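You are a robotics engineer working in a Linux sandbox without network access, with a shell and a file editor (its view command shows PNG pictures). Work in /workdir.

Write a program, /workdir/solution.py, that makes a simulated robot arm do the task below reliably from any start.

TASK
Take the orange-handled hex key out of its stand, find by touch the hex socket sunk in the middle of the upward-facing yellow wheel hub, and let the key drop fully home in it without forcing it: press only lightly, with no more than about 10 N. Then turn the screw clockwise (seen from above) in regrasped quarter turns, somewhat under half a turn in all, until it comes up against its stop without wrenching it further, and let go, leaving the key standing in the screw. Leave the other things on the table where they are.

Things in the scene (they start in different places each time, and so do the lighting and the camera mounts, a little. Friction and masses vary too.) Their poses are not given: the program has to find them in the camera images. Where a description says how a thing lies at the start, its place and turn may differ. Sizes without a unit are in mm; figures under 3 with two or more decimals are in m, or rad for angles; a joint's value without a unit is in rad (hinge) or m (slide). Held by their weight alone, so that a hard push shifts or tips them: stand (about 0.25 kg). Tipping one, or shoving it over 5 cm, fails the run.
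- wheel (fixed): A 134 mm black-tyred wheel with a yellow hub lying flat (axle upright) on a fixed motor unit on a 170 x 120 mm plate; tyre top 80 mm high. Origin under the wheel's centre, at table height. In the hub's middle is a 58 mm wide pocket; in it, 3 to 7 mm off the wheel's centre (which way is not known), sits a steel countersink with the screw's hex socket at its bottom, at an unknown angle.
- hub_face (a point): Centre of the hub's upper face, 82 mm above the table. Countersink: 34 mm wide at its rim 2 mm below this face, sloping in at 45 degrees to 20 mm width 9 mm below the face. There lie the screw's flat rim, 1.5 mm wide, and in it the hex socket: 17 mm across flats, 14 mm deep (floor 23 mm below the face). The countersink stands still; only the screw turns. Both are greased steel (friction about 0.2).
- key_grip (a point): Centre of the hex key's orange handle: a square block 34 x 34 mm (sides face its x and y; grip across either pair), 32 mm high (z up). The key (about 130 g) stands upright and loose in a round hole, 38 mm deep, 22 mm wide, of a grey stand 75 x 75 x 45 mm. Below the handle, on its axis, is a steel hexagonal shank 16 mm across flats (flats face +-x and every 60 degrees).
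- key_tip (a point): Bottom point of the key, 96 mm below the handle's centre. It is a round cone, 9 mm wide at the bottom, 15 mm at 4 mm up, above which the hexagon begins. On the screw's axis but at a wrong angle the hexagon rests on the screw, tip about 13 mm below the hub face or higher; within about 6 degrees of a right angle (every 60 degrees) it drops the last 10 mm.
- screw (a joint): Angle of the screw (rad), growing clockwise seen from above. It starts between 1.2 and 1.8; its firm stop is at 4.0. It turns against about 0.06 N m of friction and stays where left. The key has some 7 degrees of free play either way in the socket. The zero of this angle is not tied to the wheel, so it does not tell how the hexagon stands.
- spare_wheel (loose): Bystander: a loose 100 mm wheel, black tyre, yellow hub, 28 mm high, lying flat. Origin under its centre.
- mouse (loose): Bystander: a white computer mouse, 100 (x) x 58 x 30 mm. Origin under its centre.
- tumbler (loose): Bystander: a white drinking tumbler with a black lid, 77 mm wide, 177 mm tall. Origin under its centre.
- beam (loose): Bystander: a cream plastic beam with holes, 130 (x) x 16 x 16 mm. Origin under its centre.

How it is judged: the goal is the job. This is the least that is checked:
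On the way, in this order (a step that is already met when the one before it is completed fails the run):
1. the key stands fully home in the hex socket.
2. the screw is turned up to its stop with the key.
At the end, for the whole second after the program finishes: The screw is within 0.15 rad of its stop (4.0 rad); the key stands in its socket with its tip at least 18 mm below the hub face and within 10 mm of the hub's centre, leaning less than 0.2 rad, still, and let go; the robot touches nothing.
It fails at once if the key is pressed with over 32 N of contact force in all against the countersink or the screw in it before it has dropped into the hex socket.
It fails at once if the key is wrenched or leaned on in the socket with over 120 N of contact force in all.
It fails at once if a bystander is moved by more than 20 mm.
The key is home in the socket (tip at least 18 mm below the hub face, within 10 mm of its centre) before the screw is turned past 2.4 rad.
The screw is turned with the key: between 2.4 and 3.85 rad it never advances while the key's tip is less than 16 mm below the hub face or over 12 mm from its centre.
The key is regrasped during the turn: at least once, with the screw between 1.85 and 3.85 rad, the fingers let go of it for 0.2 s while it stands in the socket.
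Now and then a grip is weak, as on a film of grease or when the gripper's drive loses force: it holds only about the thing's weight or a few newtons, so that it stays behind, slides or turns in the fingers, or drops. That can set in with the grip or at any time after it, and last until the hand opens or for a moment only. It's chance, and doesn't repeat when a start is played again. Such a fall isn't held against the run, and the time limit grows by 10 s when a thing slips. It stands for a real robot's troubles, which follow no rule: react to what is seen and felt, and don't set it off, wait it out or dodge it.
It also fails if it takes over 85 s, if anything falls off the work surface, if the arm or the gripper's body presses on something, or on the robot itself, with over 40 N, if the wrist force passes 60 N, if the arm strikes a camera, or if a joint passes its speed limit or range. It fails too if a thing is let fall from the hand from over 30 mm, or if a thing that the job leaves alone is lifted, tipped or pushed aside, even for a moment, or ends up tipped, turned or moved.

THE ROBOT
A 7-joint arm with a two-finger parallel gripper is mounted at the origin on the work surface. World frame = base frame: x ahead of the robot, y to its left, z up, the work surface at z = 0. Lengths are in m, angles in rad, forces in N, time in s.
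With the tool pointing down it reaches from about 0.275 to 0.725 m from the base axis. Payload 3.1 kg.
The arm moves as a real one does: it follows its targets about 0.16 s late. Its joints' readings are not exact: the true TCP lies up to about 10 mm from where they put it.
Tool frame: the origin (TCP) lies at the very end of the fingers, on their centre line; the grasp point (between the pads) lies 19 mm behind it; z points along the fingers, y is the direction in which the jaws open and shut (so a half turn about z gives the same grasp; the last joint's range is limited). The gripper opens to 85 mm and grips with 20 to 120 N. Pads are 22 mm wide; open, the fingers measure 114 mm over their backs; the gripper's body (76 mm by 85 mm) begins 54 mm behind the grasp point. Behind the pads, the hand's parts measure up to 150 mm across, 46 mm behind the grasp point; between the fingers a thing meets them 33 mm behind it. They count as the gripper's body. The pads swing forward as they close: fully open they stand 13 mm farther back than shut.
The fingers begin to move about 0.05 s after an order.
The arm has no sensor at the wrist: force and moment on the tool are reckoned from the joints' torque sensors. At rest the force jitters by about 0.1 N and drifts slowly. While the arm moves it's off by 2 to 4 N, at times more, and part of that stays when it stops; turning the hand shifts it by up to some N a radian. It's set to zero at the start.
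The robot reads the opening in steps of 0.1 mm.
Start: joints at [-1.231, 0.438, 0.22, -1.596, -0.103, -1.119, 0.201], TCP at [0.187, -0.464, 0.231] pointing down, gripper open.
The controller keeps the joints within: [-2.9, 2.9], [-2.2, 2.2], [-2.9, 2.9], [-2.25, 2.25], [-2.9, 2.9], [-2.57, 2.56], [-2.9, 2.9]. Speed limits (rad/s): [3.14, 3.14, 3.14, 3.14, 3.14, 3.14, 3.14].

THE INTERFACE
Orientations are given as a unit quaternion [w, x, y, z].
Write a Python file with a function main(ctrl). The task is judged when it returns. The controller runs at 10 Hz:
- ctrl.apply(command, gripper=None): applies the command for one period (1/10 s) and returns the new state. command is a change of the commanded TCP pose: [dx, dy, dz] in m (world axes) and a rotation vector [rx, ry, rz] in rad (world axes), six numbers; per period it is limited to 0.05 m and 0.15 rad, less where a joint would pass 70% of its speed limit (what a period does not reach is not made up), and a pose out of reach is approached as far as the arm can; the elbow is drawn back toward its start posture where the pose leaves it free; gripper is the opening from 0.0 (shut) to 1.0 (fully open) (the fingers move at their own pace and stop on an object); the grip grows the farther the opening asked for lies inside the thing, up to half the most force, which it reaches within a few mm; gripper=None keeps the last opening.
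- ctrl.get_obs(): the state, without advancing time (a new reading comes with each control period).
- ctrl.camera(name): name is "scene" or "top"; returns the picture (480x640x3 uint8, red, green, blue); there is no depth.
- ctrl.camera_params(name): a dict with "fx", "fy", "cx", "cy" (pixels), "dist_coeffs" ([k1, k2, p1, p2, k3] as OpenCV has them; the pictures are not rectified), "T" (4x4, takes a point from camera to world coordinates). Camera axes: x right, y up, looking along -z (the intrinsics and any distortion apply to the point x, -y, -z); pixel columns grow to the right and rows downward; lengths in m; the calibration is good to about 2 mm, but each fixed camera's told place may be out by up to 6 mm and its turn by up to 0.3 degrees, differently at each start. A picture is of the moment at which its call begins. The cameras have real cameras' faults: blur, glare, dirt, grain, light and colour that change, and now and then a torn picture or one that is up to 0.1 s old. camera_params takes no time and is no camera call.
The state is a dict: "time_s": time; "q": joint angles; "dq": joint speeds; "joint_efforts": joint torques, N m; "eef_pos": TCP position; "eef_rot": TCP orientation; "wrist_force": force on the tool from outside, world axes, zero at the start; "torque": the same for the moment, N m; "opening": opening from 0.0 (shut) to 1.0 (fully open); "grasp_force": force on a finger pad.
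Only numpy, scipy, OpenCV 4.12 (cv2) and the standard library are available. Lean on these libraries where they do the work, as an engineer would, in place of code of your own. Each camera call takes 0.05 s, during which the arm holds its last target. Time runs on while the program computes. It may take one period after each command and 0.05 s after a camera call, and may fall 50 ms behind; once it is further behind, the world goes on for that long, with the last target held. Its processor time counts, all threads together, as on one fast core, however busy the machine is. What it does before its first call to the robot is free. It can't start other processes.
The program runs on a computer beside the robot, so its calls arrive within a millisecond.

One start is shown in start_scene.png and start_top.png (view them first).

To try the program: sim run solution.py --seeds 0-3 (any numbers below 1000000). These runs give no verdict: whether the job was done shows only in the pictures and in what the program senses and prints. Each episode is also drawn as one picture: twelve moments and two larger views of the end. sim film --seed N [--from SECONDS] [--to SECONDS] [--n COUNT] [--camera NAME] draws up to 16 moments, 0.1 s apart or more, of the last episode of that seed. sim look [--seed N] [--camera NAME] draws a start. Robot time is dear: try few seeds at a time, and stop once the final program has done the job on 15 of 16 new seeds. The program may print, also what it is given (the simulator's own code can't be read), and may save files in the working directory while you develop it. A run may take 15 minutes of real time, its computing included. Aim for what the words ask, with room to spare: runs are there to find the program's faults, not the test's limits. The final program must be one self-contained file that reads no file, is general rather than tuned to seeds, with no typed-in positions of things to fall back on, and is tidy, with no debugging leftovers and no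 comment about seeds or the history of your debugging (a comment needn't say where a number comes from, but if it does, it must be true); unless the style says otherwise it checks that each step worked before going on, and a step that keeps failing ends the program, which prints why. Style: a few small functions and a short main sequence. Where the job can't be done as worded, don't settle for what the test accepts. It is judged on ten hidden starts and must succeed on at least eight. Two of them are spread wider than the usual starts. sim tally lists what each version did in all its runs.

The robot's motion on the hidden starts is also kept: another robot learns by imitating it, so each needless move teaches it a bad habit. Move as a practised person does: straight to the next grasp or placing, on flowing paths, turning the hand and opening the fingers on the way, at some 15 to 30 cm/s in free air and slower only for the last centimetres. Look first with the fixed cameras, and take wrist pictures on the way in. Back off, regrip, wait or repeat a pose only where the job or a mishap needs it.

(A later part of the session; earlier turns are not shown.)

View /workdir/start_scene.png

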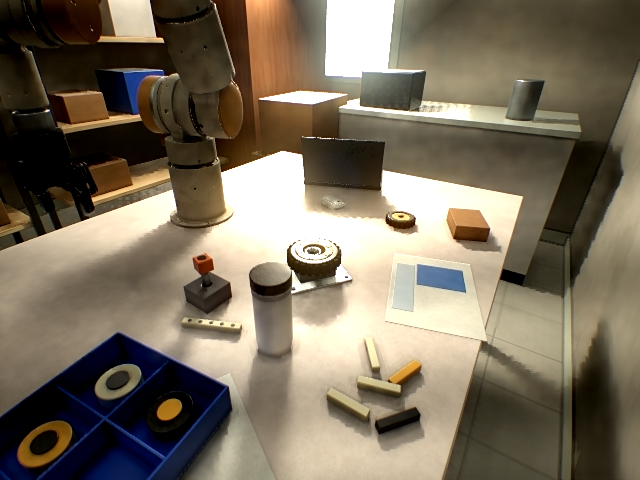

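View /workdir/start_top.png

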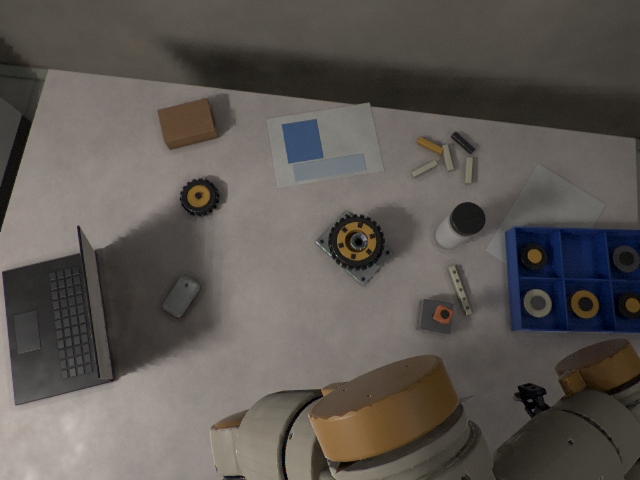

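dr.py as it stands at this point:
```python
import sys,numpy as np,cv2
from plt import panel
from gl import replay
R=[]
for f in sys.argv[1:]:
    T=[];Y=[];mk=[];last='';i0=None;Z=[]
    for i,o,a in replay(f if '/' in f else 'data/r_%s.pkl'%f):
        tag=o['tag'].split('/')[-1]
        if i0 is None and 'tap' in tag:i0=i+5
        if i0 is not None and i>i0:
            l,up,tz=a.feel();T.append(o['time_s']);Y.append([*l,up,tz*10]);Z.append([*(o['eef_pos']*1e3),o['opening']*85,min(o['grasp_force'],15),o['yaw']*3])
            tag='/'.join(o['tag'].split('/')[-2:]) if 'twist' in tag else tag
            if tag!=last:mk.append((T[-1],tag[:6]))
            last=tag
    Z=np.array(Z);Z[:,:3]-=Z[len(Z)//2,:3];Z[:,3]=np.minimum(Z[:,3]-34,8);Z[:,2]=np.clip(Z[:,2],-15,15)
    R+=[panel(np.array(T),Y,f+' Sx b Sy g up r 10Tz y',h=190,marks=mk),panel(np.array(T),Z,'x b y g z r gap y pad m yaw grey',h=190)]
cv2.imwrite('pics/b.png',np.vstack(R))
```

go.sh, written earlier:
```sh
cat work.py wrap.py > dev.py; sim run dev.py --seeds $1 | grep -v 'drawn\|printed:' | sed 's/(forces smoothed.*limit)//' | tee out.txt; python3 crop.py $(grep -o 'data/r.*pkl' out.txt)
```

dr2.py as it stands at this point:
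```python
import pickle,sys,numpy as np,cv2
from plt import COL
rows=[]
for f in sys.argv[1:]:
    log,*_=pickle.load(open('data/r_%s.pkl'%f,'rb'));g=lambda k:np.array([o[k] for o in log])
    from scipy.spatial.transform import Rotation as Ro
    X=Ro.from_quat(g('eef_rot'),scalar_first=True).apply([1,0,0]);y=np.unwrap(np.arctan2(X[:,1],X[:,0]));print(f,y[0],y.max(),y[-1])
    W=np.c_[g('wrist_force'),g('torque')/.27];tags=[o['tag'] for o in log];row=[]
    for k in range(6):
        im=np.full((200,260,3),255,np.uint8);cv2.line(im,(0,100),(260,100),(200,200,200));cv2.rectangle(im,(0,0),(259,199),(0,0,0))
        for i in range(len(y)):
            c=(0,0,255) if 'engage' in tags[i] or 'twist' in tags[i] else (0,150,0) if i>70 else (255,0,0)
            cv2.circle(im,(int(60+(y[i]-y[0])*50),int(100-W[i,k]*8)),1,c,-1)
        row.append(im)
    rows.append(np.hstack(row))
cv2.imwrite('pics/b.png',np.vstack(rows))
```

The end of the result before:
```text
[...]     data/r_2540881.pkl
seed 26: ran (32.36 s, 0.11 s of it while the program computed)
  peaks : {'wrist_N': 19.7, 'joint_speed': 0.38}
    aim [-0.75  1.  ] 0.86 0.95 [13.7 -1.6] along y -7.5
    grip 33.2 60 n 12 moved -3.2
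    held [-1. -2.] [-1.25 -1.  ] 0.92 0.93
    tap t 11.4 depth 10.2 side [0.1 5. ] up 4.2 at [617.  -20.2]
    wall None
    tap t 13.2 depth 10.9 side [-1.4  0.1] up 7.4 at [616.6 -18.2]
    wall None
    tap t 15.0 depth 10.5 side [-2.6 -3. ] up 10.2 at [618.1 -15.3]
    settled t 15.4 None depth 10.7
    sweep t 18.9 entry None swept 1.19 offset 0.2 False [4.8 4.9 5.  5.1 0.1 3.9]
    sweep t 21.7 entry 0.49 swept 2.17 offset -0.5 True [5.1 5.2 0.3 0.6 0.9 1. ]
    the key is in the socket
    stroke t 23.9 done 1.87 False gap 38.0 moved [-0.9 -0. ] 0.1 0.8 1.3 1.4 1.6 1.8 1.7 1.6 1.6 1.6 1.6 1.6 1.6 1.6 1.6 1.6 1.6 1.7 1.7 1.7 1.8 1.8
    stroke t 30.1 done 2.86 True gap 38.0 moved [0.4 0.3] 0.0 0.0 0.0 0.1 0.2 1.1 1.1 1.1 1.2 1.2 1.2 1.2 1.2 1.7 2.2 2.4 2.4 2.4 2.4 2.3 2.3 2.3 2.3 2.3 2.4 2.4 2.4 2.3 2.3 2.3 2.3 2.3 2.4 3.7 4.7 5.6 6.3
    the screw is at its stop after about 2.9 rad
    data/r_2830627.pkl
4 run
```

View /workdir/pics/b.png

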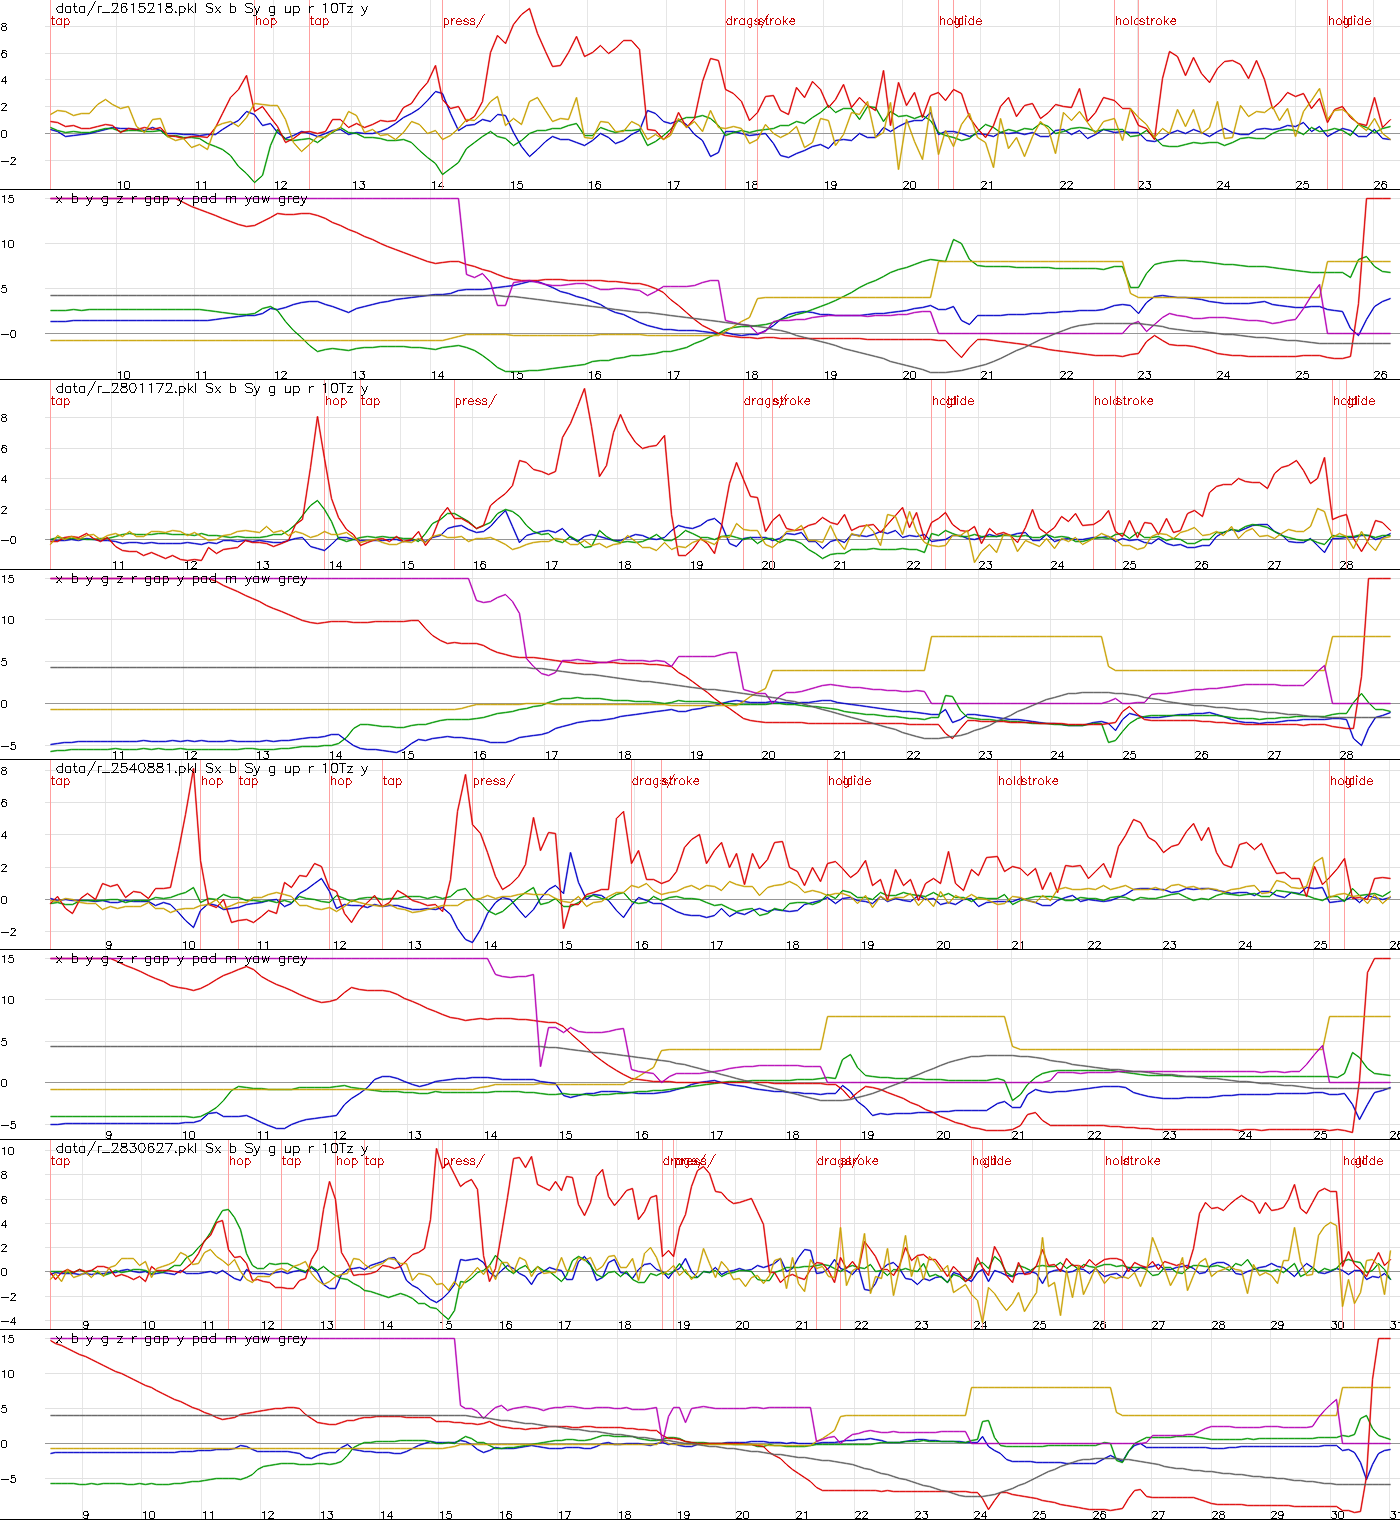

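```bash
cd /workdir && python3 - <<'E'
import pickle,numpy as np
for f in ('2830627','2540881'):
    log,*_=pickle.load(open('data/r_%s.pkl'%f,'rb'))
    print([(round(o['time_s'],1),round(o['wrist_force'][2],1),round(o['grasp_force'],1),round(o['eef_pos'][2]*1e3,1)) for o in log if ('close_on' in o['tag'] or 'carry' in o['tag']) and o['eef_pos'][2]<.09].__repr__().replace('np.float64',''))
E
```

```text
[(3.4, (-0.3), 0.0, (88.2)), (3.5, (-0.0), 0.0, (87.5)), (3.6, (0.5), 0.5, (87.9)), (3.7, (-0.6), 0.1, (87.8)), (3.8, (-0.7), 0.0, (87.6)), (3.9, (-0.4), 0.4, (87.4)), (4.0, (0.4), 6.9, (87.5)), (4.1, (1.6), 6.9, (87.5)), (4.2, (4.1), 4.2, (87.3)), (4.3, (5.7), 3.2, (87.1)), (4.4, (7.4), 3.7, (86.8)), (4.5, (7.2), 3.6, (86.4)), (4.6, (6.4), 3.0, (86.0)), (4.7, (5.5), 2.5, (85.5)), (4.8, (5.8), 2.6, (85.0)), (4.9, (5.7), 2.7, (84.6)), (5.0, (14.8), 59.2, (84.4)), (5.1, (17.8), 59.8, (84.3)), (5.2, (15.0), 59.7, (84.3)), (5.3, (-2.7), 59.5, (84.6))]
[(3.1, (1.1), 0.0, (88.4)), (3.2, (2.0), 0.0, (87.2)), (3.3, (1.1), 0.0, (87.2)), (3.4, (1.2), 0.1, (87.5)), (3.5, (1.1), 0.1, (87.4)), (3.6, (1.6), 6.1, (87.5)), (3.7, (2.2), 6.3, (87.5)), (3.8, (4.6), 4.3, (87.3)), (3.9, (4.5), 1.6, (87.0)), (4.0, (6.8), 5.0, (86.7)), (4.1, (6.8), 2.7, (86.4)), (4.2, (7.9), 4.0, (86.0)), (4.3, (7.9), 3.1, (85.6)), (4.4, (7.9), 2.8, (85.1)), (4.5, (7.7), 2.5, (84.6)), (4.6, (6.6), 2.3, (84.2)), (4.7, (6.4), 2.3, (83.6)), (4.8, (10.8), 59.1, (83.5)), (4.9, (13.9), 59.5, (83.4)), (5.0, (12.3), 59.5, (83.4)), (5.1, (1.0), 59.4, (83.6)), (5.2, (-2.5), 59.8, (88.7))]
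```

```bash
cd /workdir && python3 - <<'E'
s=open('work.py').read()
def rep(a,b):
    global s
    assert a in s,a
    s=s.replace(a,b)
rep("    arm.hold(2, FIRM)\n","    arm.step([0, 0, 0.0008], grip=FIRM)\n    arm.hold(1)\n")
rep("FIT_BIAS = 2.2                          # pixel rows by which the handle is fitted too high against the hand","FIT_BIAS = 2.7                          # pixel rows by which the hand is aimed too far from the scene camera")
rep("if press(arm, 0, 0) and arm.pad_force < 8 or arm.tcp[2] < floor:","if (press(arm, 0, 0) and arm.pad_force < 8) or arm.tcp[2] < floor:")
open('work.py','w').write(s)
E
grep -v '#D$' work.py > solution.py; grep -n FIT_BIAS solution.py; awk 'length>120' solution.py; sim run solution.py --seeds 200-207 | sed 's/(forces smoothed.*limit)//' | grep -v printed:
```

```text
32:FIT_BIAS = 2.7                          # pixel rows by which the hand is aimed too far from the scene camera
361:    seen = view.unproject(view.project([*seen, HANDLE_Z])[0] - shift + [0, FIT_BIAS], HANDLE_Z)
seed 200: ran (31.06 s, 0.11 s of it while the program computed)
  peaks : {'wrist_N': 11.12, 'joint_speed': 0.37}
    the key is in the socket
    the screw is at its stop after about 2.7 rad
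seed 201: ran (29.45 s, 0.1 s of it while the program computed)
  peaks : {'wrist_N': 10.11, 'joint_speed': 0.39}
    the key is in the socket
    the screw is at its stop after about 3.3 rad
seed 202: ran (26.87 s, 0.12 s of it while the program computed)
  peaks : {'wrist_N': 6.83, 'joint_speed': 0.37}
    the key is in the socket
    the screw is at its stop after about 3.0 rad
seed 203: ran (26.86 s, 0.11 s of it while the program computed)
  peaks : {'wrist_N': 7.27, 'joint_speed': 0.37}
    the key is in the socket
    the screw is at its stop after about 2.5 rad
seed 204: ran (38.26 s, 0.11 s of it while the program computed)
  peaks : {'wrist_N': 8.86, 'joint_speed': 0.37}
    the key is in the socket
    the screw is at its stop after about 2.4 rad
seed 205: ran (31.46 s, 0.11 s of it while the program computed)
  peaks : {'wrist_N': 7.51, 'joint_speed': 0.4}
    the key is in the socket
    the screw is at its stop after about 3.6 rad
seed 206: ran (31.86 s, 0.11 s of it while the program computed)
  peaks : {'wrist_N': 10.19, 'joint_speed': 0.38}
    the key is in the socket
    the screw is at its stop after about 2.6 rad
seed 207: ran (27.86 s, 0.11 s of it while the program computed)
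  peaks : {'wrist_N': 8.6, 'joint_speed': 0.38}
    the key is in the socket
    the screw is at its stop after about 2.6 rad
seed 200 drawn, picture: /workdir/pics/film_76_200.png
seed 201 drawn, picture: /workdir/pics/film_76_201.png
seed 202 drawn, picture: /workdir/pics/film_76_202.png
seed 203 drawn, picture: /workdir/pics/film_76_203.png
seed 204 drawn, picture: /workdir/pics/film_76_204.png
seed 205 drawn, picture: /workdir/pics/film_76_205.png
seed 206 drawn, picture: /workdir/pics/film_76_206.png
seed 207 drawn, picture: /workdir/pics/film_76_207.png
8 run
```

```bash
cd /workdir && sh go.sh 201,205; python3 dr.py $(grep -o 'data/r.*pkl' out.txt)
```

View /workdir/pics/b.png

View /workdir/pics/film_76_205.png

```text
seed 201: ran (26.45 s, 0.1 s of it while the program computed)
  peaks : {'wrist_N': 11.29, 'joint_speed': 0.39}
    aim [-0.5  0.5] 0.88 0.93 [ 6.1 -4.5] along y -7.3
    grip 33.2 59 n 10 moved -4.2
    held [ 0.  -3.5] [-0.25 -1.75] 0.82 0.94
    tap t 12.8 depth 12.5 side [-1.2  0.2] up 3.9 at [666.5  23.6]
    settled t 13.4 None depth 14.8
    sweep t 17.2 entry 0.49 swept 1.30 offset 5.7 True [5.8 5.7 1.5 1.2 1.3 1.3]
    the key is in the socket
    stroke t 19.4 done 1.87 False gap 38.0 moved [-1.6  0.5] 0.1 1.3 2.1 2.5 2.7 2.8 2.7 2.7 2.7 2.7 2.7 2.6 2.6 2.6 2.5 2.5 2.5 2.4 2.4 2.4 2.4 2.4
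    stroke t 24.2 done 2.44 True gap 38.0 moved [ 0.2 -0.2] 0.0 0.0 0.0 0.1 0.4 1.2 1.2 1.2 1.1 1.1 1.1 1.1 1.3 2.1 2.2 2.2 2.2 2.2 2.2 2.9 4.0 4.9
    the screw is at its stop after about 2.4 rad
    data/r_2668704.pkl
seed 205: ran (29.51 s, 0.16 s of it while the program computed)
  peaks : {'wrist_N': 9.75, 'joint_speed': 0.4}
    aim [-2.75 -1.  ] 0.82 0.88 [ 7.3 -6.4] along y -4.4
    grip 33.2 60 n 4 moved 0.8
    held [-3.75 -3.  ] [-1.25 -2.75] 0.96 0.96
    tap t 11.8 depth 11.8 side [-2.4 -1.3] up 4.0 at [707.3 -84.5]
    settled t 12.4 None depth 12.5
    sweep t 15.9 entry None swept 1.19 offset 0.4 False [5.4 5.5 5.5 5.4 0.2 4.3]
    sweep t 18.5 entry 0.46 swept 2.10 offset 0.7 True [5.2 5.2 5.1 0.5 0.7 0.8]
    the key is in the socket
    stroke t 20.8 done 1.83 False gap 38.0 moved [0.5 0.9] 0.0 0.1 1.0 1.2 1.4 1.6 1.9 2.1 2.0 1.8 2.1 2.1 2.0 2.5 2.6 2.2 1.8 2.1 2.2 2.1 1.7 1.6 1.6
    stroke t 27.3 done 2.93 True gap 38.0 moved [ 0.2 -0.4] 0.0 0.0 0.0 0.1 0.9 1.4 1.3 1.5 1.4 1.4 1.4 1.4 1.5 2.3 2.2 2.2 2.2 2.2 2.3 2.3 2.4 2.4 2.4 2.4 2.4 2.4 2.4 2.3 2.3 2.3 2.2 2.2 2.2 2.2 2.2 2.2 3.7 4.6 5.6
    the screw is at its stop after about 2.9 rad
    data/r_2772333.pkl
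2 run
```

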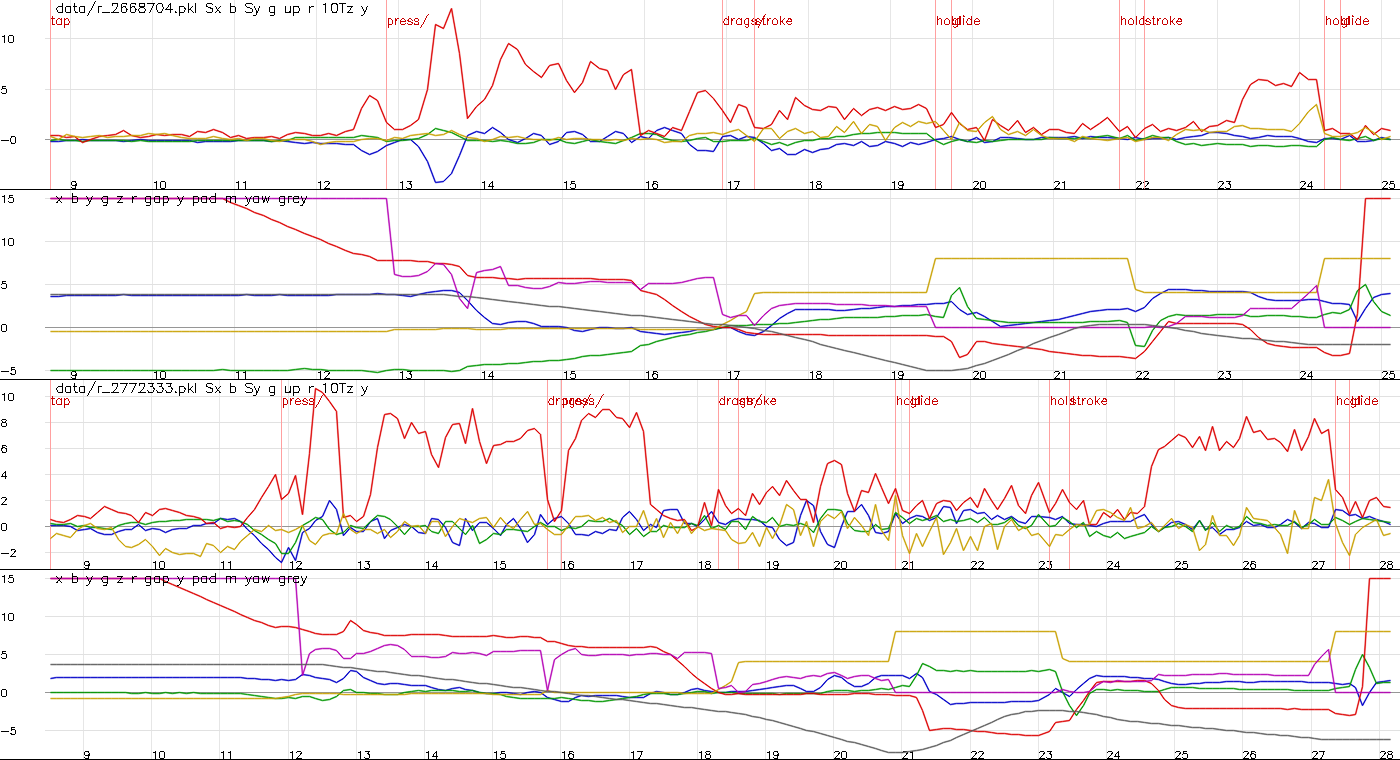

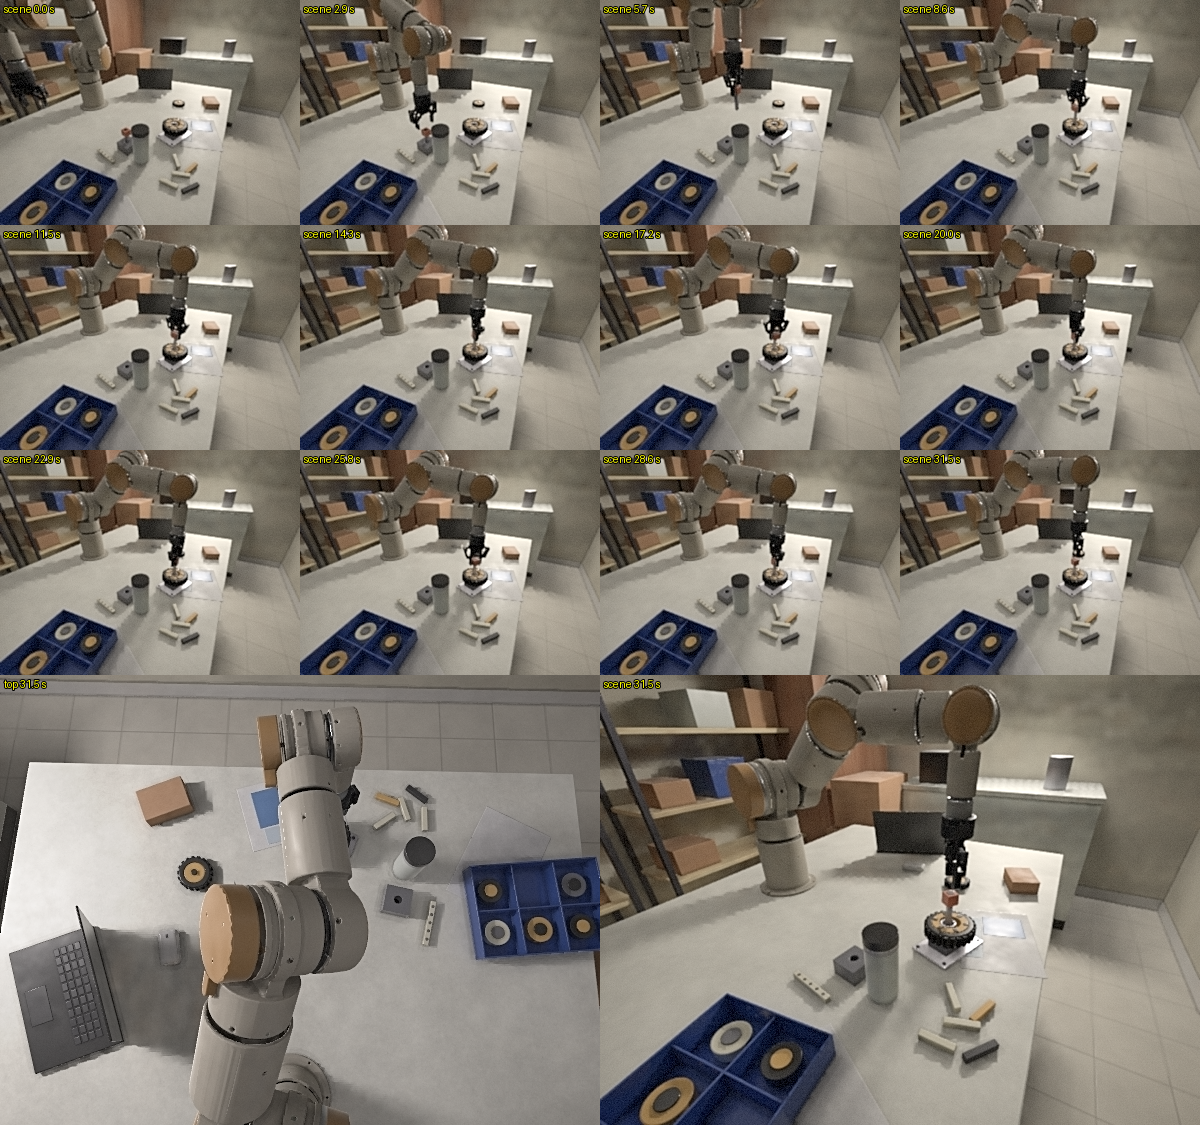

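```bash
cd /workdir && cat solution.py && sim tally | tail -30
```

```text
"""Take the hex key from its stand, seat it in the wheel's screw by touch and turn the screw to its stop."""
import cv2
import numpy as np
from scipy.optimize import minimize
from scipy.spatial.transform import Rotation

DT = 0.1
QUARTER = np.pi / 2
START = (0.187, -0.464, 0.231)          # commanded TCP at the start
WORKSPACE = (0.20, 0.80, -0.55, 0.50)   # x and y range searched in the pictures

HUB_Z = 0.082
HANDLE_Z = 0.103                        # handle's centre while the key is in its stand
HANDLE_SIZE = np.array([0.034, 0.034, 0.032])
TUMBLER_Z = 0.177
GRASP_Z = HANDLE_Z - 0.016              # TCP height for taking the key
TIP_Z = HANDLE_Z - 0.096                # the key's tip while it is in its stand

# Wrist force and moment caused by a unit force (x, y, z) and a unit torque (z) on the key's tip, 0.27 m below.
TIP_LOAD = np.array([[1, 0, 0, 0, -0.27, 0], [0, 1, 0, 0.27, 0, 0], [0, 0, 1, 0, 0, 0], [0, 0, 0, 0, 0, 1]]).T

FREE_PLAY = np.radians(14)              # of the key in the socket, from one side to the other
GIVE = 0.0016                           # m/s of sideways give for each newton felt

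# Jaw openings: asked for a firm grip, too small to hold the handle, a spanner's loose fit, clear of its corners.
FIRM, EMPTY, LOOSE, CLEAR = 0.026, 0.030, 0.038, 0.072
DRAG = 0.6                              # pad force above which loose jaws are dragging the screw along

# Half of the hand, opened to CLEAR, as bars in mm: y and height above the TCP of both ends, radius, half width in x.
HAND_BARS = [(39.5, 12, 39.5, 43, 3.5, 11), (43, 20, 44, 50, 5, 6), (42, 52, 63, 59, 4, 11), (40, 60, 7, 106, 4, 17),
             (61, 58, 62, 105, 6, 10), (60, 99, 29, 110, 5, 6), (0, 86, 27, 103, 12, 11), (0, 110, 15, 127, 20, 12)]
FIT_BIAS = 2.7                          # pixel rows by which the hand is aimed too far from the scene camera


class Failure(Exception):
    """A step that could not be done."""


def unit(angle):
    return np.array([np.cos(angle), np.sin(angle)])


def turned(points, yaw):
    return Rotation.from_euler("z", yaw).apply(points)


# ---------------------------------------------------------------- seeing

class View:
    """A picture with the calibration of the camera that took it."""

    def __init__(self, ctrl, name):
        self.rgb = ctrl.camera(name).astype(np.float32)
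        p = ctrl.camera_params(name)
        self.matrix = np.array([[p["fx"], 0, p["cx"]], [0, p["fy"], p["cy"]], [0, 0, 1]])
        self.dist = np.asarray(p["dist_coeffs"], float)
        self.origin = np.asarray(p["T"])[:3, 3]
        self.axes = np.asarray(p["T"])[:3, :3] * [1, -1, -1]

    def project(self, points):
        local = (np.reshape(points, (-1, 3)) - self.origin) @ self.axes
        return cv2.projectPoints(local, np.zeros(3), np.zeros(3), self.matrix, self.dist)[0][:, 0]

    def unproject(self, pixel, z):
        ray = self.axes @ [*cv2.undistortPoints(np.reshape(pixel, (1, 1, 2)), self.matrix, self.dist).ravel(), 1]
        return (self.origin + ray * (z - self.origin[2]) / ray[2])[:2]

    def patch(self, point, size):
        """A square of the picture about a world point, and its top left pixel."""
        corner = np.round(self.project(point)[0]) - size // 2
        return cv2.getRectSubPix(self.rgb, (size, size), tuple(corner + (size - 1) / 2)), corner

    def plan(self, z, area, step):
        """The picture redrawn on the level plane at height z, and the world x, y of each cell."""
        xy = np.moveaxis(np.mgrid[area[0]:area[1]:step, area[2]:area[3]:step], 0, -1)
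        rays = self.axes.T @ np.column_stack([[0, step, 0], [step, 0, 0], [area[0], area[2], z] - self.origin])
        maps = cv2.initUndistortRectifyMap(self.matrix, self.dist, np.linalg.inv(rays), np.eye(3),
                                           xy.shape[1::-1], cv2.CV_32FC1)
        return cv2.remap(self.rgb, *maps, cv2.INTER_LINEAR, borderMode=cv2.BORDER_REPLICATE), xy

    def draw(self, solids, corner, size):
        """Convex solids, given as (points, level), painted in order on a patch at four times its resolution."""
        canvas = np.zeros((4 * size, 4 * size), np.float32)
        for points, level in solids:
            pixels = np.int32(16 * (4 * (self.project(points) - corner) + 1.5))
            cv2.fillConvexPoly(canvas, cv2.convexHull(pixels), level, shift=4)
        return canvas


def warmth(rgb):
    return rgb[..., 0] - rgb[..., 2]


def redness(rgb):
    return rgb @ np.float32([1, -1.4, 0.4])


def around(p, reach):
    return p[0] - reach, p[0] + reach, p[1] - reach, p[1] + reach


def radii(reach, step):
    n = int(reach / step)
    return np.hypot(*np.mgrid[-n:n + 1, -n:n + 1]) * step


def ring_spots(view, z, colour, hole, ring, outside):
    """The three places where a ring of the colour stands out most against both its hole and its outside."""
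    step = 0.002
    rgb, xy = view.plan(z, WORKSPACE, step)
    r = radii(outside[1], step)
    bands = [np.float32((r >= a) & (r <= b)) for a, b in (hole, ring, outside)]
    within, on, beyond = (cv2.filter2D(colour(rgb), -1, band / band.sum()) for band in bands)
    score = on - np.maximum(within, beyond)
    tops = score == cv2.dilate(score, np.ones((25, 25)))
    return xy[tops][np.argsort(-score[tops])[:3]]


def match_rings(view, z, area, step, colour, rings):
    """Place and correlation of the best match of a round pattern, listed outward as (radius, level)."""
    rgb, xy = view.plan(z, area, step)
    edges, levels = zip(*rings)
    r = radii(edges[-1], step)
    pattern = cv2.GaussianBlur(np.float32([*levels, levels[-1]])[np.searchsorted(edges, r)], (0, 0), 0.001 / step)
    score = cv2.matchTemplate(colour(rgb), pattern, cv2.TM_CCOEFF_NORMED, mask=np.float32(r <= edges[-1]))
    score = np.nan_to_num(score, posinf=0)
    best = np.unravel_index(np.argmax(score), score.shape)
    return xy[len(r) // 2:, len(r) // 2:][best], score[best]


def find_socket(view):
    """The steel countersink inside the yellow hub, or None."""
    spots = ring_spots(view, HUB_Z, warmth, (0, 0.016), (0.030, 0.044), (0.050, 0.064))
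    pattern = [(0.018, 0), (0.028, 0.3), (0.046, 1), (0.060, 0)]
    hub, fit = max((match_rings(view, HUB_Z, around(p, 0.068), 0.001, warmth, pattern) for p in spots),
                   key=lambda match: match[1])
    if fit < 0.6:
        return None
    pattern = [(0.009, 0), (0.014, 0.6), (0.0195, 1), (0.024, 0)]
    sink, fit = match_rings(view, HUB_Z - 0.003, around(hub, 0.032), 0.0005, lambda rgb: rgb[..., 2], pattern)
    return sink if fit > 0.3 else hub


def find_tumbler(view):
    return match_rings(view, TUMBLER_Z, WORKSPACE, 0.0025, lambda rgb: np.log(rgb.max(-1) + 10),
                       [(0.039, 0), (0.052, 1)])[0]


def handle_solids(centre, yaw):
    """The orange block and the dark dot on its top."""
    block = (np.array(list(np.ndindex(2, 2, 2))) - 0.5) * HANDLE_SIZE
    dot = [[*(0.0105 * unit(a)), HANDLE_SIZE[2] / 2] for a in np.arange(12) * np.pi / 6]
    return [(turned(block, yaw) + centre, 1), (np.add(dot, centre), 0)]


def fit_handle(view, guess):
    """Place, yaw and correlation of the handle in its stand near a guess."""
    size = 36
    rgb, corner = view.patch([*guess, HANDLE_Z], size)
    scale = np.array([0.002, 0.002, 0.2])

    def misfit(p):
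        dx, dy, yaw = p * scale
        model = view.draw(handle_solids([guess[0] + dx, guess[1] + dy, HANDLE_Z], yaw), corner, size)
        model = cv2.GaussianBlur(cv2.resize(model, (size, size), interpolation=cv2.INTER_AREA), (0, 0), 0.7)
        return -cv2.matchTemplate(redness(rgb), model, cv2.TM_CCOEFF_NORMED)[0, 0]

    first = min(([0, 0, a] / scale for a in np.arange(6) * QUARTER / 6), key=misfit)
    fit = minimize(misfit, first, method="Nelder-Mead",
                   options={"initial_simplex": first + np.eye(4, 3), "xatol": 0.05, "fatol": 1e-3, "maxfev": 120})
    return guess + (fit.x * scale)[:2], (fit.x * scale)[2], -fit.fun


def find_key(view):
    """Place and yaw of the key's handle, or None."""
    for spot in ring_spots(view, HANDLE_Z + HANDLE_SIZE[2] / 2, redness, (0, 0.008), (0.011, 0.018), (0.028, 0.040)):
        place, yaw, fit = fit_handle(view, spot)
        if fit > 0.83:
            return place, yaw
    return None


def bar_solids(bars, tcp, yaw, side):
    rim = np.array([unit(a) for a in np.arange(8) * np.pi / 4])
    for y0, h0, y1, h1, radius, half in bars:
        outline = np.vstack([[y0, h0] + radius * rim, [y1, h1] + radius * rim])
        yield turned([[x, side * y, h] for x in (-half, half) for y, h in outline], yaw) / 1000 + tcp


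def best_shift(image, model, method, reach):
    """Shift in pixels, within reach (across, down), that best lays a drawn model on a patch, and its score."""
    u, v = 4 * np.array(reach)
    score = cv2.matchTemplate(cv2.resize(image, model.shape), model[v:-v, u:-u], method)
    _, best, _, at = cv2.minMaxLoc(score)
    return np.array(at) / 4 - reach, best


def hand_shift(view, empty, tcp, yaw):
    """How far in pixels the open hand is seen from where the joints put it, and how well its outline fits."""
    size = 140
    (now, corner), (before, _) = (v.patch(tcp + [0, 0, 0.06], size) for v in (view, empty))
    body = [[*(0.035 * unit(a)), h] for a in np.arange(12) * np.pi / 6 for h in (0.126, 0.2)] + tcp
    solids = [body, *bar_solids(HAND_BARS, tcp, yaw, 1), *bar_solids(HAND_BARS, tcp, yaw, -1)]
    model = view.draw([(solid, 1) for solid in solids], corner, size)
    now, before = now.max(-1), before.max(-1)
    black = np.percentile(now[model[2::4, 2::4] > 0], 30)
    span = 0.6 * abs(np.percentile(before, 60) - black) + 1
    now, before = (np.clip((grey - black) / span, 0, 1) for grey in (now, before))
    evidence = np.float32((now - before) ** 2 - now ** 2)
    top = int(view.project(tcp + [0, 0, 0.125])[0, 1] - corner[1])
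    evidence[:top] = 0
    shift, score = best_shift(evidence, model, cv2.TM_CCORR, (9, 9))
    return shift, score / model[4 * top:].sum()


def held_shift(view, tcp, yaw):
    """How far in pixels the gripped handle is seen from its proper place between the pads, and how well it fits."""
    size = 60
    centre = tcp + [0, 0, HANDLE_Z - GRASP_Z]
    rgb, corner = view.patch(centre, size)
    near = np.sign((view.origin - tcp)[:2] @ unit(yaw + QUARTER))
    finger = bar_solids([(20.5, 5, 20.5, 60, 3.5, 11), (26, 13, 26, 60, 5, 10)], tcp, yaw, near)
    model = view.draw(handle_solids(centre, yaw) + [(s, 0) for s in finger], corner, size)
    return best_shift(redness(rgb), cv2.GaussianBlur(model, (0, 0), 3), cv2.TM_CCOEFF_NORMED, (6, 12))


# ---------------------------------------------------------------- moving and feeling

class Arm:
    """Keeps the commanded pose of a tool that points down, and reads what the tool feels."""

    def __init__(self, ctrl):
        self.ctrl = ctrl
        self.obs = ctrl.get_obs()
        self.pos = np.array(START)
        self.yaw = np.arctan2(self.heading[1], self.heading[0])
        self.grip, self.rate = self.gap, 0.0
        self.wrenches, self.headings, self.pad_forces = [], [], []
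        self.drift, self.zero = np.zeros((2, 6)), np.zeros(6)

    def step(self, move=(0, 0, 0), turn=0.0, grip=None):
        self.grip = grip or self.grip
        self.obs = self.ctrl.apply([*move, 0, 0, turn], min(self.grip / 0.085, 1))
        self.pos = self.pos + move
        self.yaw, self.rate = self.yaw + turn, -turn / DT
        self.wrenches.append([*self.obs["wrist_force"], *self.obs["torque"]])
        self.headings.append(self.heading)
        self.pad_forces.append(self.pad_force)

    def hold(self, periods, grip=None):
        for _ in range(periods):
            self.step(grip=grip)

    def twist(self, rate, slide=(0, 0), sink=0.0, grip=None):
        """One period of turning clockwise, easing into the rate, while sliding and sinking at the given speeds."""
        self.step(np.r_[slide, -sink] * DT, -np.clip(rate, self.rate - 0.12, self.rate + 0.12) * DT, grip)

    def glide(self, points, yaw=None, grip=None, unless=lambda: False):
        """Flow through the points on eased, overlapping legs, turning on the longest. False if broken off."""
        legs = np.diff([self.pos, *points], axis=0)
        turn = 0.0 if yaw is None else yaw - self.yaw
        spans = 0.45 + np.linalg.norm(legs, axis=1) / 0.3
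        longest = np.argmax(spans)
        spans[longest] = max(spans[longest], 1.1 * abs(turn))
        begins = np.r_[0, np.cumsum(spans - 0.35)[:-1]]
        s = np.clip((np.arange(0, begins[-1] + spans[-1] + DT, DT)[:, None] - begins) / spans, 0, 1)
        for shares in np.diff(s * s * (3 - 2 * s), axis=0):
            self.step(shares @ legs, shares[longest] * turn, grip)
            if unless():
                return False
        return True

    def tare(self):
        """Zero the wrist estimate, and fit how it has shifted with the hand's heading on the way here."""
        headings = self.headings - np.mean(self.headings, axis=0)
        self.drift = np.linalg.solve(headings.T @ headings + 0.1 * np.eye(2), headings.T @ self.wrenches)
        self.drift[:, 2] = 0
        self.zero = np.mean((self.wrenches - self.headings @ self.drift)[-8:], axis=0)

    def feel(self, periods=None):
        """Side force, upward force and torque on the key's tip, or their change over the last periods.

        The errors of the six wrist channels go together: weighting by their covariance cancels much of them.
        """
        w = self.wrenches - self.headings @ self.drift
        change = w[-1] - (w[-1 - periods] if periods else self.zero)
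        weight = np.linalg.inv(np.cov((w[5:] - w[:-5]).T) + np.diag([0.1] * 3 + [0.015] * 3) ** 2)
        load = np.linalg.solve(TIP_LOAD.T @ weight @ TIP_LOAD, TIP_LOAD.T @ weight @ change)
        return load[:2], load[2], load[3]

    @property
    def tcp(self):
        return self.obs["eef_pos"]

    @property
    def heading(self):
        return Rotation.from_quat(self.obs["eef_rot"], scalar_first=True).apply([1, 0, 0])[:2]

    @property
    def jaws(self):
        return unit(self.yaw + QUARTER)

    @property
    def wound(self):
        """The last joint's angle, which grows as the hand turns clockwise."""
        return self.obs["q"][6]

    @property
    def gap(self):
        return self.obs["opening"] * 0.085

    @property
    def pad_force(self):
        return self.obs["grasp_force"]


# ---------------------------------------------------------------- the steps

def survey(arm):
    """The key's place and yaw, the socket and the tumbler. The arm swings aside if it hides something."""
    for attempt in range(4):
        if attempt == 2:
            arm.glide([turned(arm.pos, -0.25)])
        top = View(arm.ctrl, "top")
        key, socket = find_key(top), find_socket(top)
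        if key is None and attempt == 3:
            key = find_key(View(arm.ctrl, "scene"))
        if key is not None and socket is not None:
            return *key, socket, find_tumbler(top)
< truncated lines 330-347 >
...rm(np.maximum(local - [0.02, 0.07], 0)) - 0.039

    best = facing(key, camera)
    yaw = square_to(key_yaw, best)
    other = yaw - np.copysign(QUARTER, yaw - best)
    return other if room(yaw) < min(0.02, room(other)) else yaw


def aim(arm, empty, key):
    """The key's place in the arm's own readings, from where the scene camera sees it against the hand."""
    arm.hold(2)
    view = View(arm.ctrl, "scene")
    shift, hand_fit = hand_shift(view, empty, arm.tcp, arm.yaw)
    seen, _, key_fit = fit_handle(empty, key)
    seen = view.unproject(view.project([*seen, HANDLE_Z])[0] - shift + [0, FIT_BIAS], HANDLE_Z)
    if hand_fit < 0.2 or key_fit < 0.7 or np.linalg.norm(seen - key) > 0.03:
        return key
    sight = (key - view.origin[:2]) / np.linalg.norm(key - view.origin[:2])
    return seen - 0.1 * sight * (sight @ (seen - key))


def close_on_key(arm):
    """Grip the handle squarely and firmly. False if the fingers do not stop on it with full force.

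    Jaws that close off centre would lock the key at a lean, so they first slide down it lightly
    while the hand gives way toward its axis.
    """
    for gap in (0.046, 0.046, 0.037):
        arm.step(grip=gap)
    arm.tare()
    for _ in range(30):
        touching = arm.pad_force > 0.5
        slide = 4.5 * GIVE * np.clip(arm.feel()[0] @ arm.jaws, -1.5, 1.5) * arm.jaws * touching
        ease = np.interp(arm.pad_force, [0.5, 2, 4.5, 10], [-0.6, -0.25, 0, 0.3]) / 1000
        arm.twist(0, slide, 0.004 * touching, arm.grip + ease)
        if arm.gap < 0.0342:
            break
    arm.step([0, 0, 0.0008], grip=FIRM)
    arm.hold(1)
    return arm.pad_force > 40 and EMPTY < arm.gap < 0.039


def carry(arm, goal, yaw, high):
    """Lift the gripped key and take it to goal. Returns how far it was seen to slip, or None if the grip failed."""
    def failing():
        return arm.gap < EMPTY or (arm.pad_force < 20 and arm.tcp[2] < GRASP_Z + 0.015)

    before, fit_before = held_shift(View(arm.ctrl, "scene"), arm.tcp, arm.yaw)
    if not arm.glide([[*arm.pos[:2], high], [*goal, high]], yaw, unless=failing):
        return None
    view = View(arm.ctrl, "scene")
    after, fit_after = held_shift(view, arm.tcp, arm.yaw)
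    pixel = 0.01 / np.ptp(view.project([arm.tcp, arm.tcp + [0, 0, 0.01]])[:, 1])
    return max((after[1] - before[1] - 1) * pixel, 0) if min(fit_before, fit_after) > 0.55 else 0.0


def start_over(arm, spot, yaw):
    """After a failed grip, bring the opened jaws back around the key in its stand."""
    if arm.gap > EMPTY:
        arm.glide([[*spot, GRASP_Z]], yaw)
        arm.hold(2, 0.056)
        return
    arm.glide([[*arm.pos[:2], max(arm.pos[2], 0.15)], [*spot, 0.15]], yaw, CLEAR)
    arm.hold(2)
    _, key_yaw, fit = fit_handle(View(arm.ctrl, "scene"), spot)
    if fit < 0.6:
        raise Failure("the key fell and is no longer in its stand")
    arm.glide([[*spot, GRASP_Z]], square_to(key_yaw, yaw))


def fetch(arm, spot, shift, yaw, tumbler):
    """Take the key at spot and carry it by shift. Returns the TCP height with its tip at hub level, and its slip."""
    over_tumbler = np.linalg.norm(np.linspace(spot, spot + shift) - tumbler, axis=1).min() < 0.085
    arm.glide([[*spot, GRASP_Z]])
    for _ in range(5):
        grasp = arm.yaw
        if close_on_key(arm):
            spot, face_z = arm.tcp[:2], arm.tcp[2] + HUB_Z - TIP_Z
            slip = carry(arm, spot + shift, yaw, face_z + 0.03 + (TUMBLER_Z - HUB_Z) * over_tumbler)
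            if slip is not None:
                return face_z, slip
        print("the grip failed; taking the key again")
        start_over(arm, spot, grasp)
    raise Failure("the key cannot be gripped")


def check_held(arm):
    if arm.gap < EMPTY:
        raise Failure("the key fell from the fingers")


def tap(arm, floor):
    """Sink slowly until the tip touches or the TCP is at floor."""
    for n in range(1, 150):
        arm.step([0, 0, -0.0004])
        age = min(n, 7)
        rise = arm.feel(age)[1]
        touched = max(rise, arm.feel()[1] - 1) > (3 if np.ptp(arm.pad_forces[-1 - age:]) > 0.04 else 5)
        if touched or arm.tcp[2] < floor:
            break
    arm.step([0, 0, np.clip(arm.tcp[2] - arm.pos[2], 0, 0.002)])


def hop(arm, way, length, lift):
    """Shift the tip sideways, slightly raised. Returns the normal of the wall it runs into, if any."""
    start = arm.tcp[:2]
    arm.step([0, 0, lift])
    steps = int(np.ceil(length / 0.0012))
    up = 0.0
    for n in range(steps + 6):
        arm.step([*(way * length / steps * (n < steps)), np.interp(up, [5, 12], [0, 0.001])])
        side, up, _ = arm.feel()
        if -side @ way > 2.2 + 0.25 * max(up, 0) and np.ptp(arm.pad_forces[-3:]) > 0.02:
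            return side / np.linalg.norm(side)
        if n >= steps and up < 4 and (arm.tcp[:2] - start) @ way > 0.6 * length:
            break
    return None


def feel_for_mouth(arm, face_z, slip):
    """Tap the tip down and hop it along the slopes it meets. True once it stands in the socket's mouth.

    That is so when it is deeper than the screw's rim, or hemmed in by two facing walls.
    """
    way, sloped = arm.heading, False
    for _ in range(6):
        tap(arm, face_z - 0.0125)
        side, up, _ = arm.feel()
        depth, push = face_z - arm.tcp[2], np.linalg.norm(side)
        check_held(arm)
        on_slope, hemmed = push > 0.3 * max(up, 4), sloped and depth + slip > 0.0075
        if depth > 0.0112 or (hemmed and on_slope and side @ way < -0.6 * push):
            return True
        if on_slope:
            way, sloped = side / push, True
            wall = hop(arm, way, np.clip(0.8 * (0.014 - depth - slip), 0.003, 0.008), 0.001)
        elif depth + slip > 0.005:
            wall = hop(arm, way, 0.0035, 0.002)
        else:
            return False
        if wall is not None and sloped and depth + slip > 0.0075:
            return True
        if wall is not None:
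            way = wall
            arm.glide([arm.pos + [*(0.003 * wall), 0]])
    return False


def seat(arm, face_z, slip):
    """Find the socket's mouth, first where the cameras put it and then on a ring around that place."""
    centre, above = arm.pos[:2], face_z + slip + 0.003
    arm.glide([[*centre, above]])
    arm.hold(1)
    arm.tare()
    for angle in QUARTER + 2.5 * np.arange(6):
        if feel_for_mouth(arm, face_z, slip):
            return
        arm.glide([[*arm.pos[:2], above + 0.002], [*(centre + 0.012 * unit(angle)), above]])
    raise Failure("the socket cannot be found by touch")


def press(arm, rate, offset):
    """One period of pressing lightly and giving way sideways, turning about a key offset along the pads.

    The hexagon cannot enter while it hugs the countersink, so it is bounced off toward the middle.
    Once the key is supported and centred, the grip is eased to a pinch in which it slides rather than
    presses hard. Returns whether the key bears on something level.
    """
    check_held(arm)
    side, up, _ = arm.feel()
    push = np.linalg.norm(side)
    ease = np.interp(arm.pad_force, [1, 2, 5, 20, 50], [-0.5, -0.15, 0, 0.3, 0.15]) / 1000
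    if arm.pad_force < 20 and (up < 2.5 or (push > 2 and up < 8)):
        ease = min(ease, 0)
    sink = np.interp(up, [2, 4, 5.5, 7, 10], [0.007, 0.003, 0.0008, 0, -0.003])
    if arm.pad_force > 8:
        sink = np.interp(up, [2, 4, 8], [0.003, 0, -0.003])
    bounce = 0.002 * side / max(push, 0.7) * (rate != 0)
    slide = GIVE * np.clip(side, -3, 3) + bounce + arm.rate * offset * arm.jaws
    arm.twist(rate, slide, sink, max(arm.grip, arm.gap - 0.0002) + ease)
    return up > 4.5 and push < 0.5 * up


def settle(arm, floor):
    """Press until the key bears on the screw in a light pinch. True if it sinks to floor instead."""
    for _ in range(35):
        if (press(arm, 0, 0) and arm.pad_force < 8) or arm.tcp[2] < floor:
            break
    return arm.tcp[2] < floor


def off_axis(arcs):
    """How far along the pads the key sits from the hand's axis, from the arc on which it has led the hand."""
    length, angle = np.sum(arcs, axis=0)
    return length / angle


def sweep(arm, rate, arcs):
    """Turn the pressed key by a sixth of a turn. If it sinks, returns the yaw at which it last bore on the screw."""
    start, floor, bearing = arm.yaw, arm.tcp[2] - 0.004, []
    rest, borne, lightened = arm.tcp[2], arm.yaw, False
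    while abs(arm.yaw - start) < 1.1:
        before = arm.tcp
        bearing.append(press(arm, rate, off_axis(arcs)))
        if abs(arm.rate) > 0.3:
            arcs.append([np.sign(arm.rate) * (arm.tcp - before)[:2] @ arm.jaws, abs(arm.rate) * DT])
        up = arm.feel()[1]
        lightened |= up < 3
        if up < 8 and arm.tcp[2] < (max(floor, rest - 0.0025) if lightened else floor):
            return borne
        if up > 8 or (up > 5.3 and all(bearing[-5:])):
            rest, borne, lightened = arm.tcp[2], arm.yaw, False
    return None


def drags(arm, rate):
    """Whether the key takes the screw along, for then it stays against the turning pads as they open.

    A key that has not entered would topple out of loose jaws, so they close again as soon as it comes free.
    """
    pinch = arm.grip
    for n in range(12):
        arm.twist(rate, grip=arm.gap + 0.0005)
        if arm.pad_force < DRAG / 2:
            break
        if n > 1 and arm.gap > 0.0354:
            return True
    arm.twist(rate, grip=pinch + 0.00015)
    return False


def engage(arm, face_z):
    """Turn the key in the socket's mouth until it has entered. Returns the screw's axis and the angle it has turned."""
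    start, rate, arcs = arm.yaw, 0.35, [[0, 0.3]]
    entry = start if settle(arm, min(arm.tcp[2] - 0.005, face_z - 0.0175)) else None
    for _ in range(9):
        rate = -0.35 if arm.wound > 1.2 else 0.35 if arm.yaw > start - 0.5 else rate
        if rate * arm.rate < 0:
            for _ in range(8):
                arm.twist(rate, sink=-0.003)
        begun = arm.yaw
        if entry is None:
            entry = sweep(arm, rate, arcs)
        while entry is not None and abs(entry - arm.yaw) < FREE_PLAY + 0.1:
            press(arm, rate, off_axis(arcs))
        entered = drags(arm, rate)
        if entered:
            turned_by = (begun if entry is None else entry) - arm.yaw - FREE_PLAY
            return arm.tcp[:2] + off_axis(arcs) * arm.heading, max(turned_by, 0)
        entry = None
    raise Failure("the key does not enter the socket")


def resists(arm):
    """Whether the handle pries ever harder at the pads, as it does once the screw stands still."""
    rises = np.diff(arm.pad_forces[-4:])
    climbing = rises.min() > 0.3 and rises.sum() > 1.8 and arm.pad_force > 3.5 and arm.feel(6)[2] > 0.05
    return climbing or (arm.pad_force > 6 and rises[-2:].min() > 0.4)


def stroke(arm, axis, done, goal):
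    """Turn the screw on from done to goal, slowly where the stop may be near, giving way if the key binds.

    Returns the axis as corrected by that, the angle done, and whether the screw resisted.
    """
    start, idle = arm.yaw, 0.0
    while done < goal and idle < 1.2 and arm.wound < 2.7:
        side, dragging = arm.feel()[0], arm.pad_force > DRAG
        give = 2 * GIVE * (side - np.clip(side, -0.5, 0.5)) * dragging
        axis = axis + give * DT
        rate = np.clip(2.5 * (2.2 - done), 0.28, 0.8 if dragging else 0.5)
        grip = arm.gap + 0.0002 if arm.pad_force > 6.5 else max(arm.grip, LOOSE)
        arm.twist(rate, give + 0.7 * (axis - arm.tcp[:2]), grip=grip)
        done, idle = done + arm.rate * DT * dragging, idle + arm.rate * DT * (not dragging)
        if start - arm.yaw > 0.1 and resists(arm):
            return axis, done, True
    return axis, done, False


def drive(arm, axis, height, done):
    """Turn the screw up to its stop in quarter turns, letting go and swinging back between them.

    Resistance counts as the stop once the screw has turned far enough, or when a second try meets it again.
    """
    resisted, goal = False, min(done + QUARTER, 1.85)
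    for _ in range(5):
        again, begun = resisted, done
        axis, done, resisted = stroke(arm, axis, done, goal)
        skew = np.clip((arm.gap - 0.032) / 0.026, 0, 0.4)
        arm.hold(2, CLEAR)
        if resisted and (done > 2.1 or (again and done < begun + 0.4)):
            return done
        arm.glide([[*axis, height]], arm.yaw + skew + QUARTER * (arm.wound > -0.8 and not resisted))
        arm.hold(3, LOOSE)
        goal = done + QUARTER
    raise Failure("the screw did not come up against its stop")


def main(ctrl):
    arm = Arm(ctrl)
    try:
        empty = View(ctrl, "scene")
        key, key_yaw, socket, tumbler = survey(arm)
        arm.glide([[*key, 0.195], [*key, 0.15]], grasp_yaw(key, key_yaw, tumbler, empty.origin), CLEAR)
        spot = aim(arm, empty, key)
        wound_back = max(arm.yaw, facing(socket, empty.origin) + 0.9)
        face_z, slip = fetch(arm, spot, socket - key, wound_back, tumbler)
        seat(arm, face_z, slip)
        axis, done = engage(arm, face_z + slip)
        print("the key is in the socket")
        done = drive(arm, axis, face_z - 0.023, done)
        print(f"the screw is at its stop after about {done:.1f} rad")
        arm.glide([arm.pos + [0, 0, 0.06]])
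    except Failure as failure:
        print("giving up:", failure)
versions 1-14: 33 runs
version 15, dev.py: 3 runs, on seeds 14-16; peak wrist force 8 N, highest fall 0 mm, largest shift of a thing to be left alone 4 mm
version 16, force.py: 1 runs, on seeds 17; peak wrist force 12 N, highest fall 1 mm, largest shift of a thing to be left alone 11 mm
version 17, dev.py: 4 runs, on seeds 17-20; peak wrist force 10 N, highest fall 77 mm, largest shift of a thing to be left alone 3 mm
version 18, ex2.py: 2 runs, on seeds 14,18; peak wrist force 9 N, highest fall 0 mm, largest shift of a thing to be left alone 6 mm
version 19, dev.py: 4 runs, on seeds 19-22; peak wrist force 12 N, highest fall 2 mm, largest shift of a thing to be left alone 8 mm
version 20, dev.py: 4 runs, on seeds 19,22-24; peak wrist force 12 N, highest fall 3 mm, largest shift of a thing to be left alone 3 mm
version 21, solution.py: 8 runs, on seeds 100-107; peak wrist force 12 N, highest fall 88 mm, largest shift of a thing to be left alone 6 mm
version 22, dev.py: 2 runs, on seeds 101,104; peak wrist force 18 N, highest fall 89 mm, largest shift of a thing to be left alone 4 mm
version 23, dev.py: 3 runs, on seeds 18,101,104; peak wrist force 22 N, highest fall 0 mm, largest shift of a thing to be left alone 4 mm
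version 24, dev.py: 4 runs, on seeds 25-26,101,104; peak wrist force 20 N, highest fall 0 mm, largest shift of a thing to be left alone 4 mm
version 25, solution.py as it stands: 8 runs, on seeds 200-207; peak wrist force 11 N, highest fall 1 mm, largest shift of a thing to be left alone 3 mm
version 26, dev.py: 2 runs, on seeds 201,205; peak wrist force 11 N, highest fall 0 mm, largest shift of a thing to be left alone 2 mm
```

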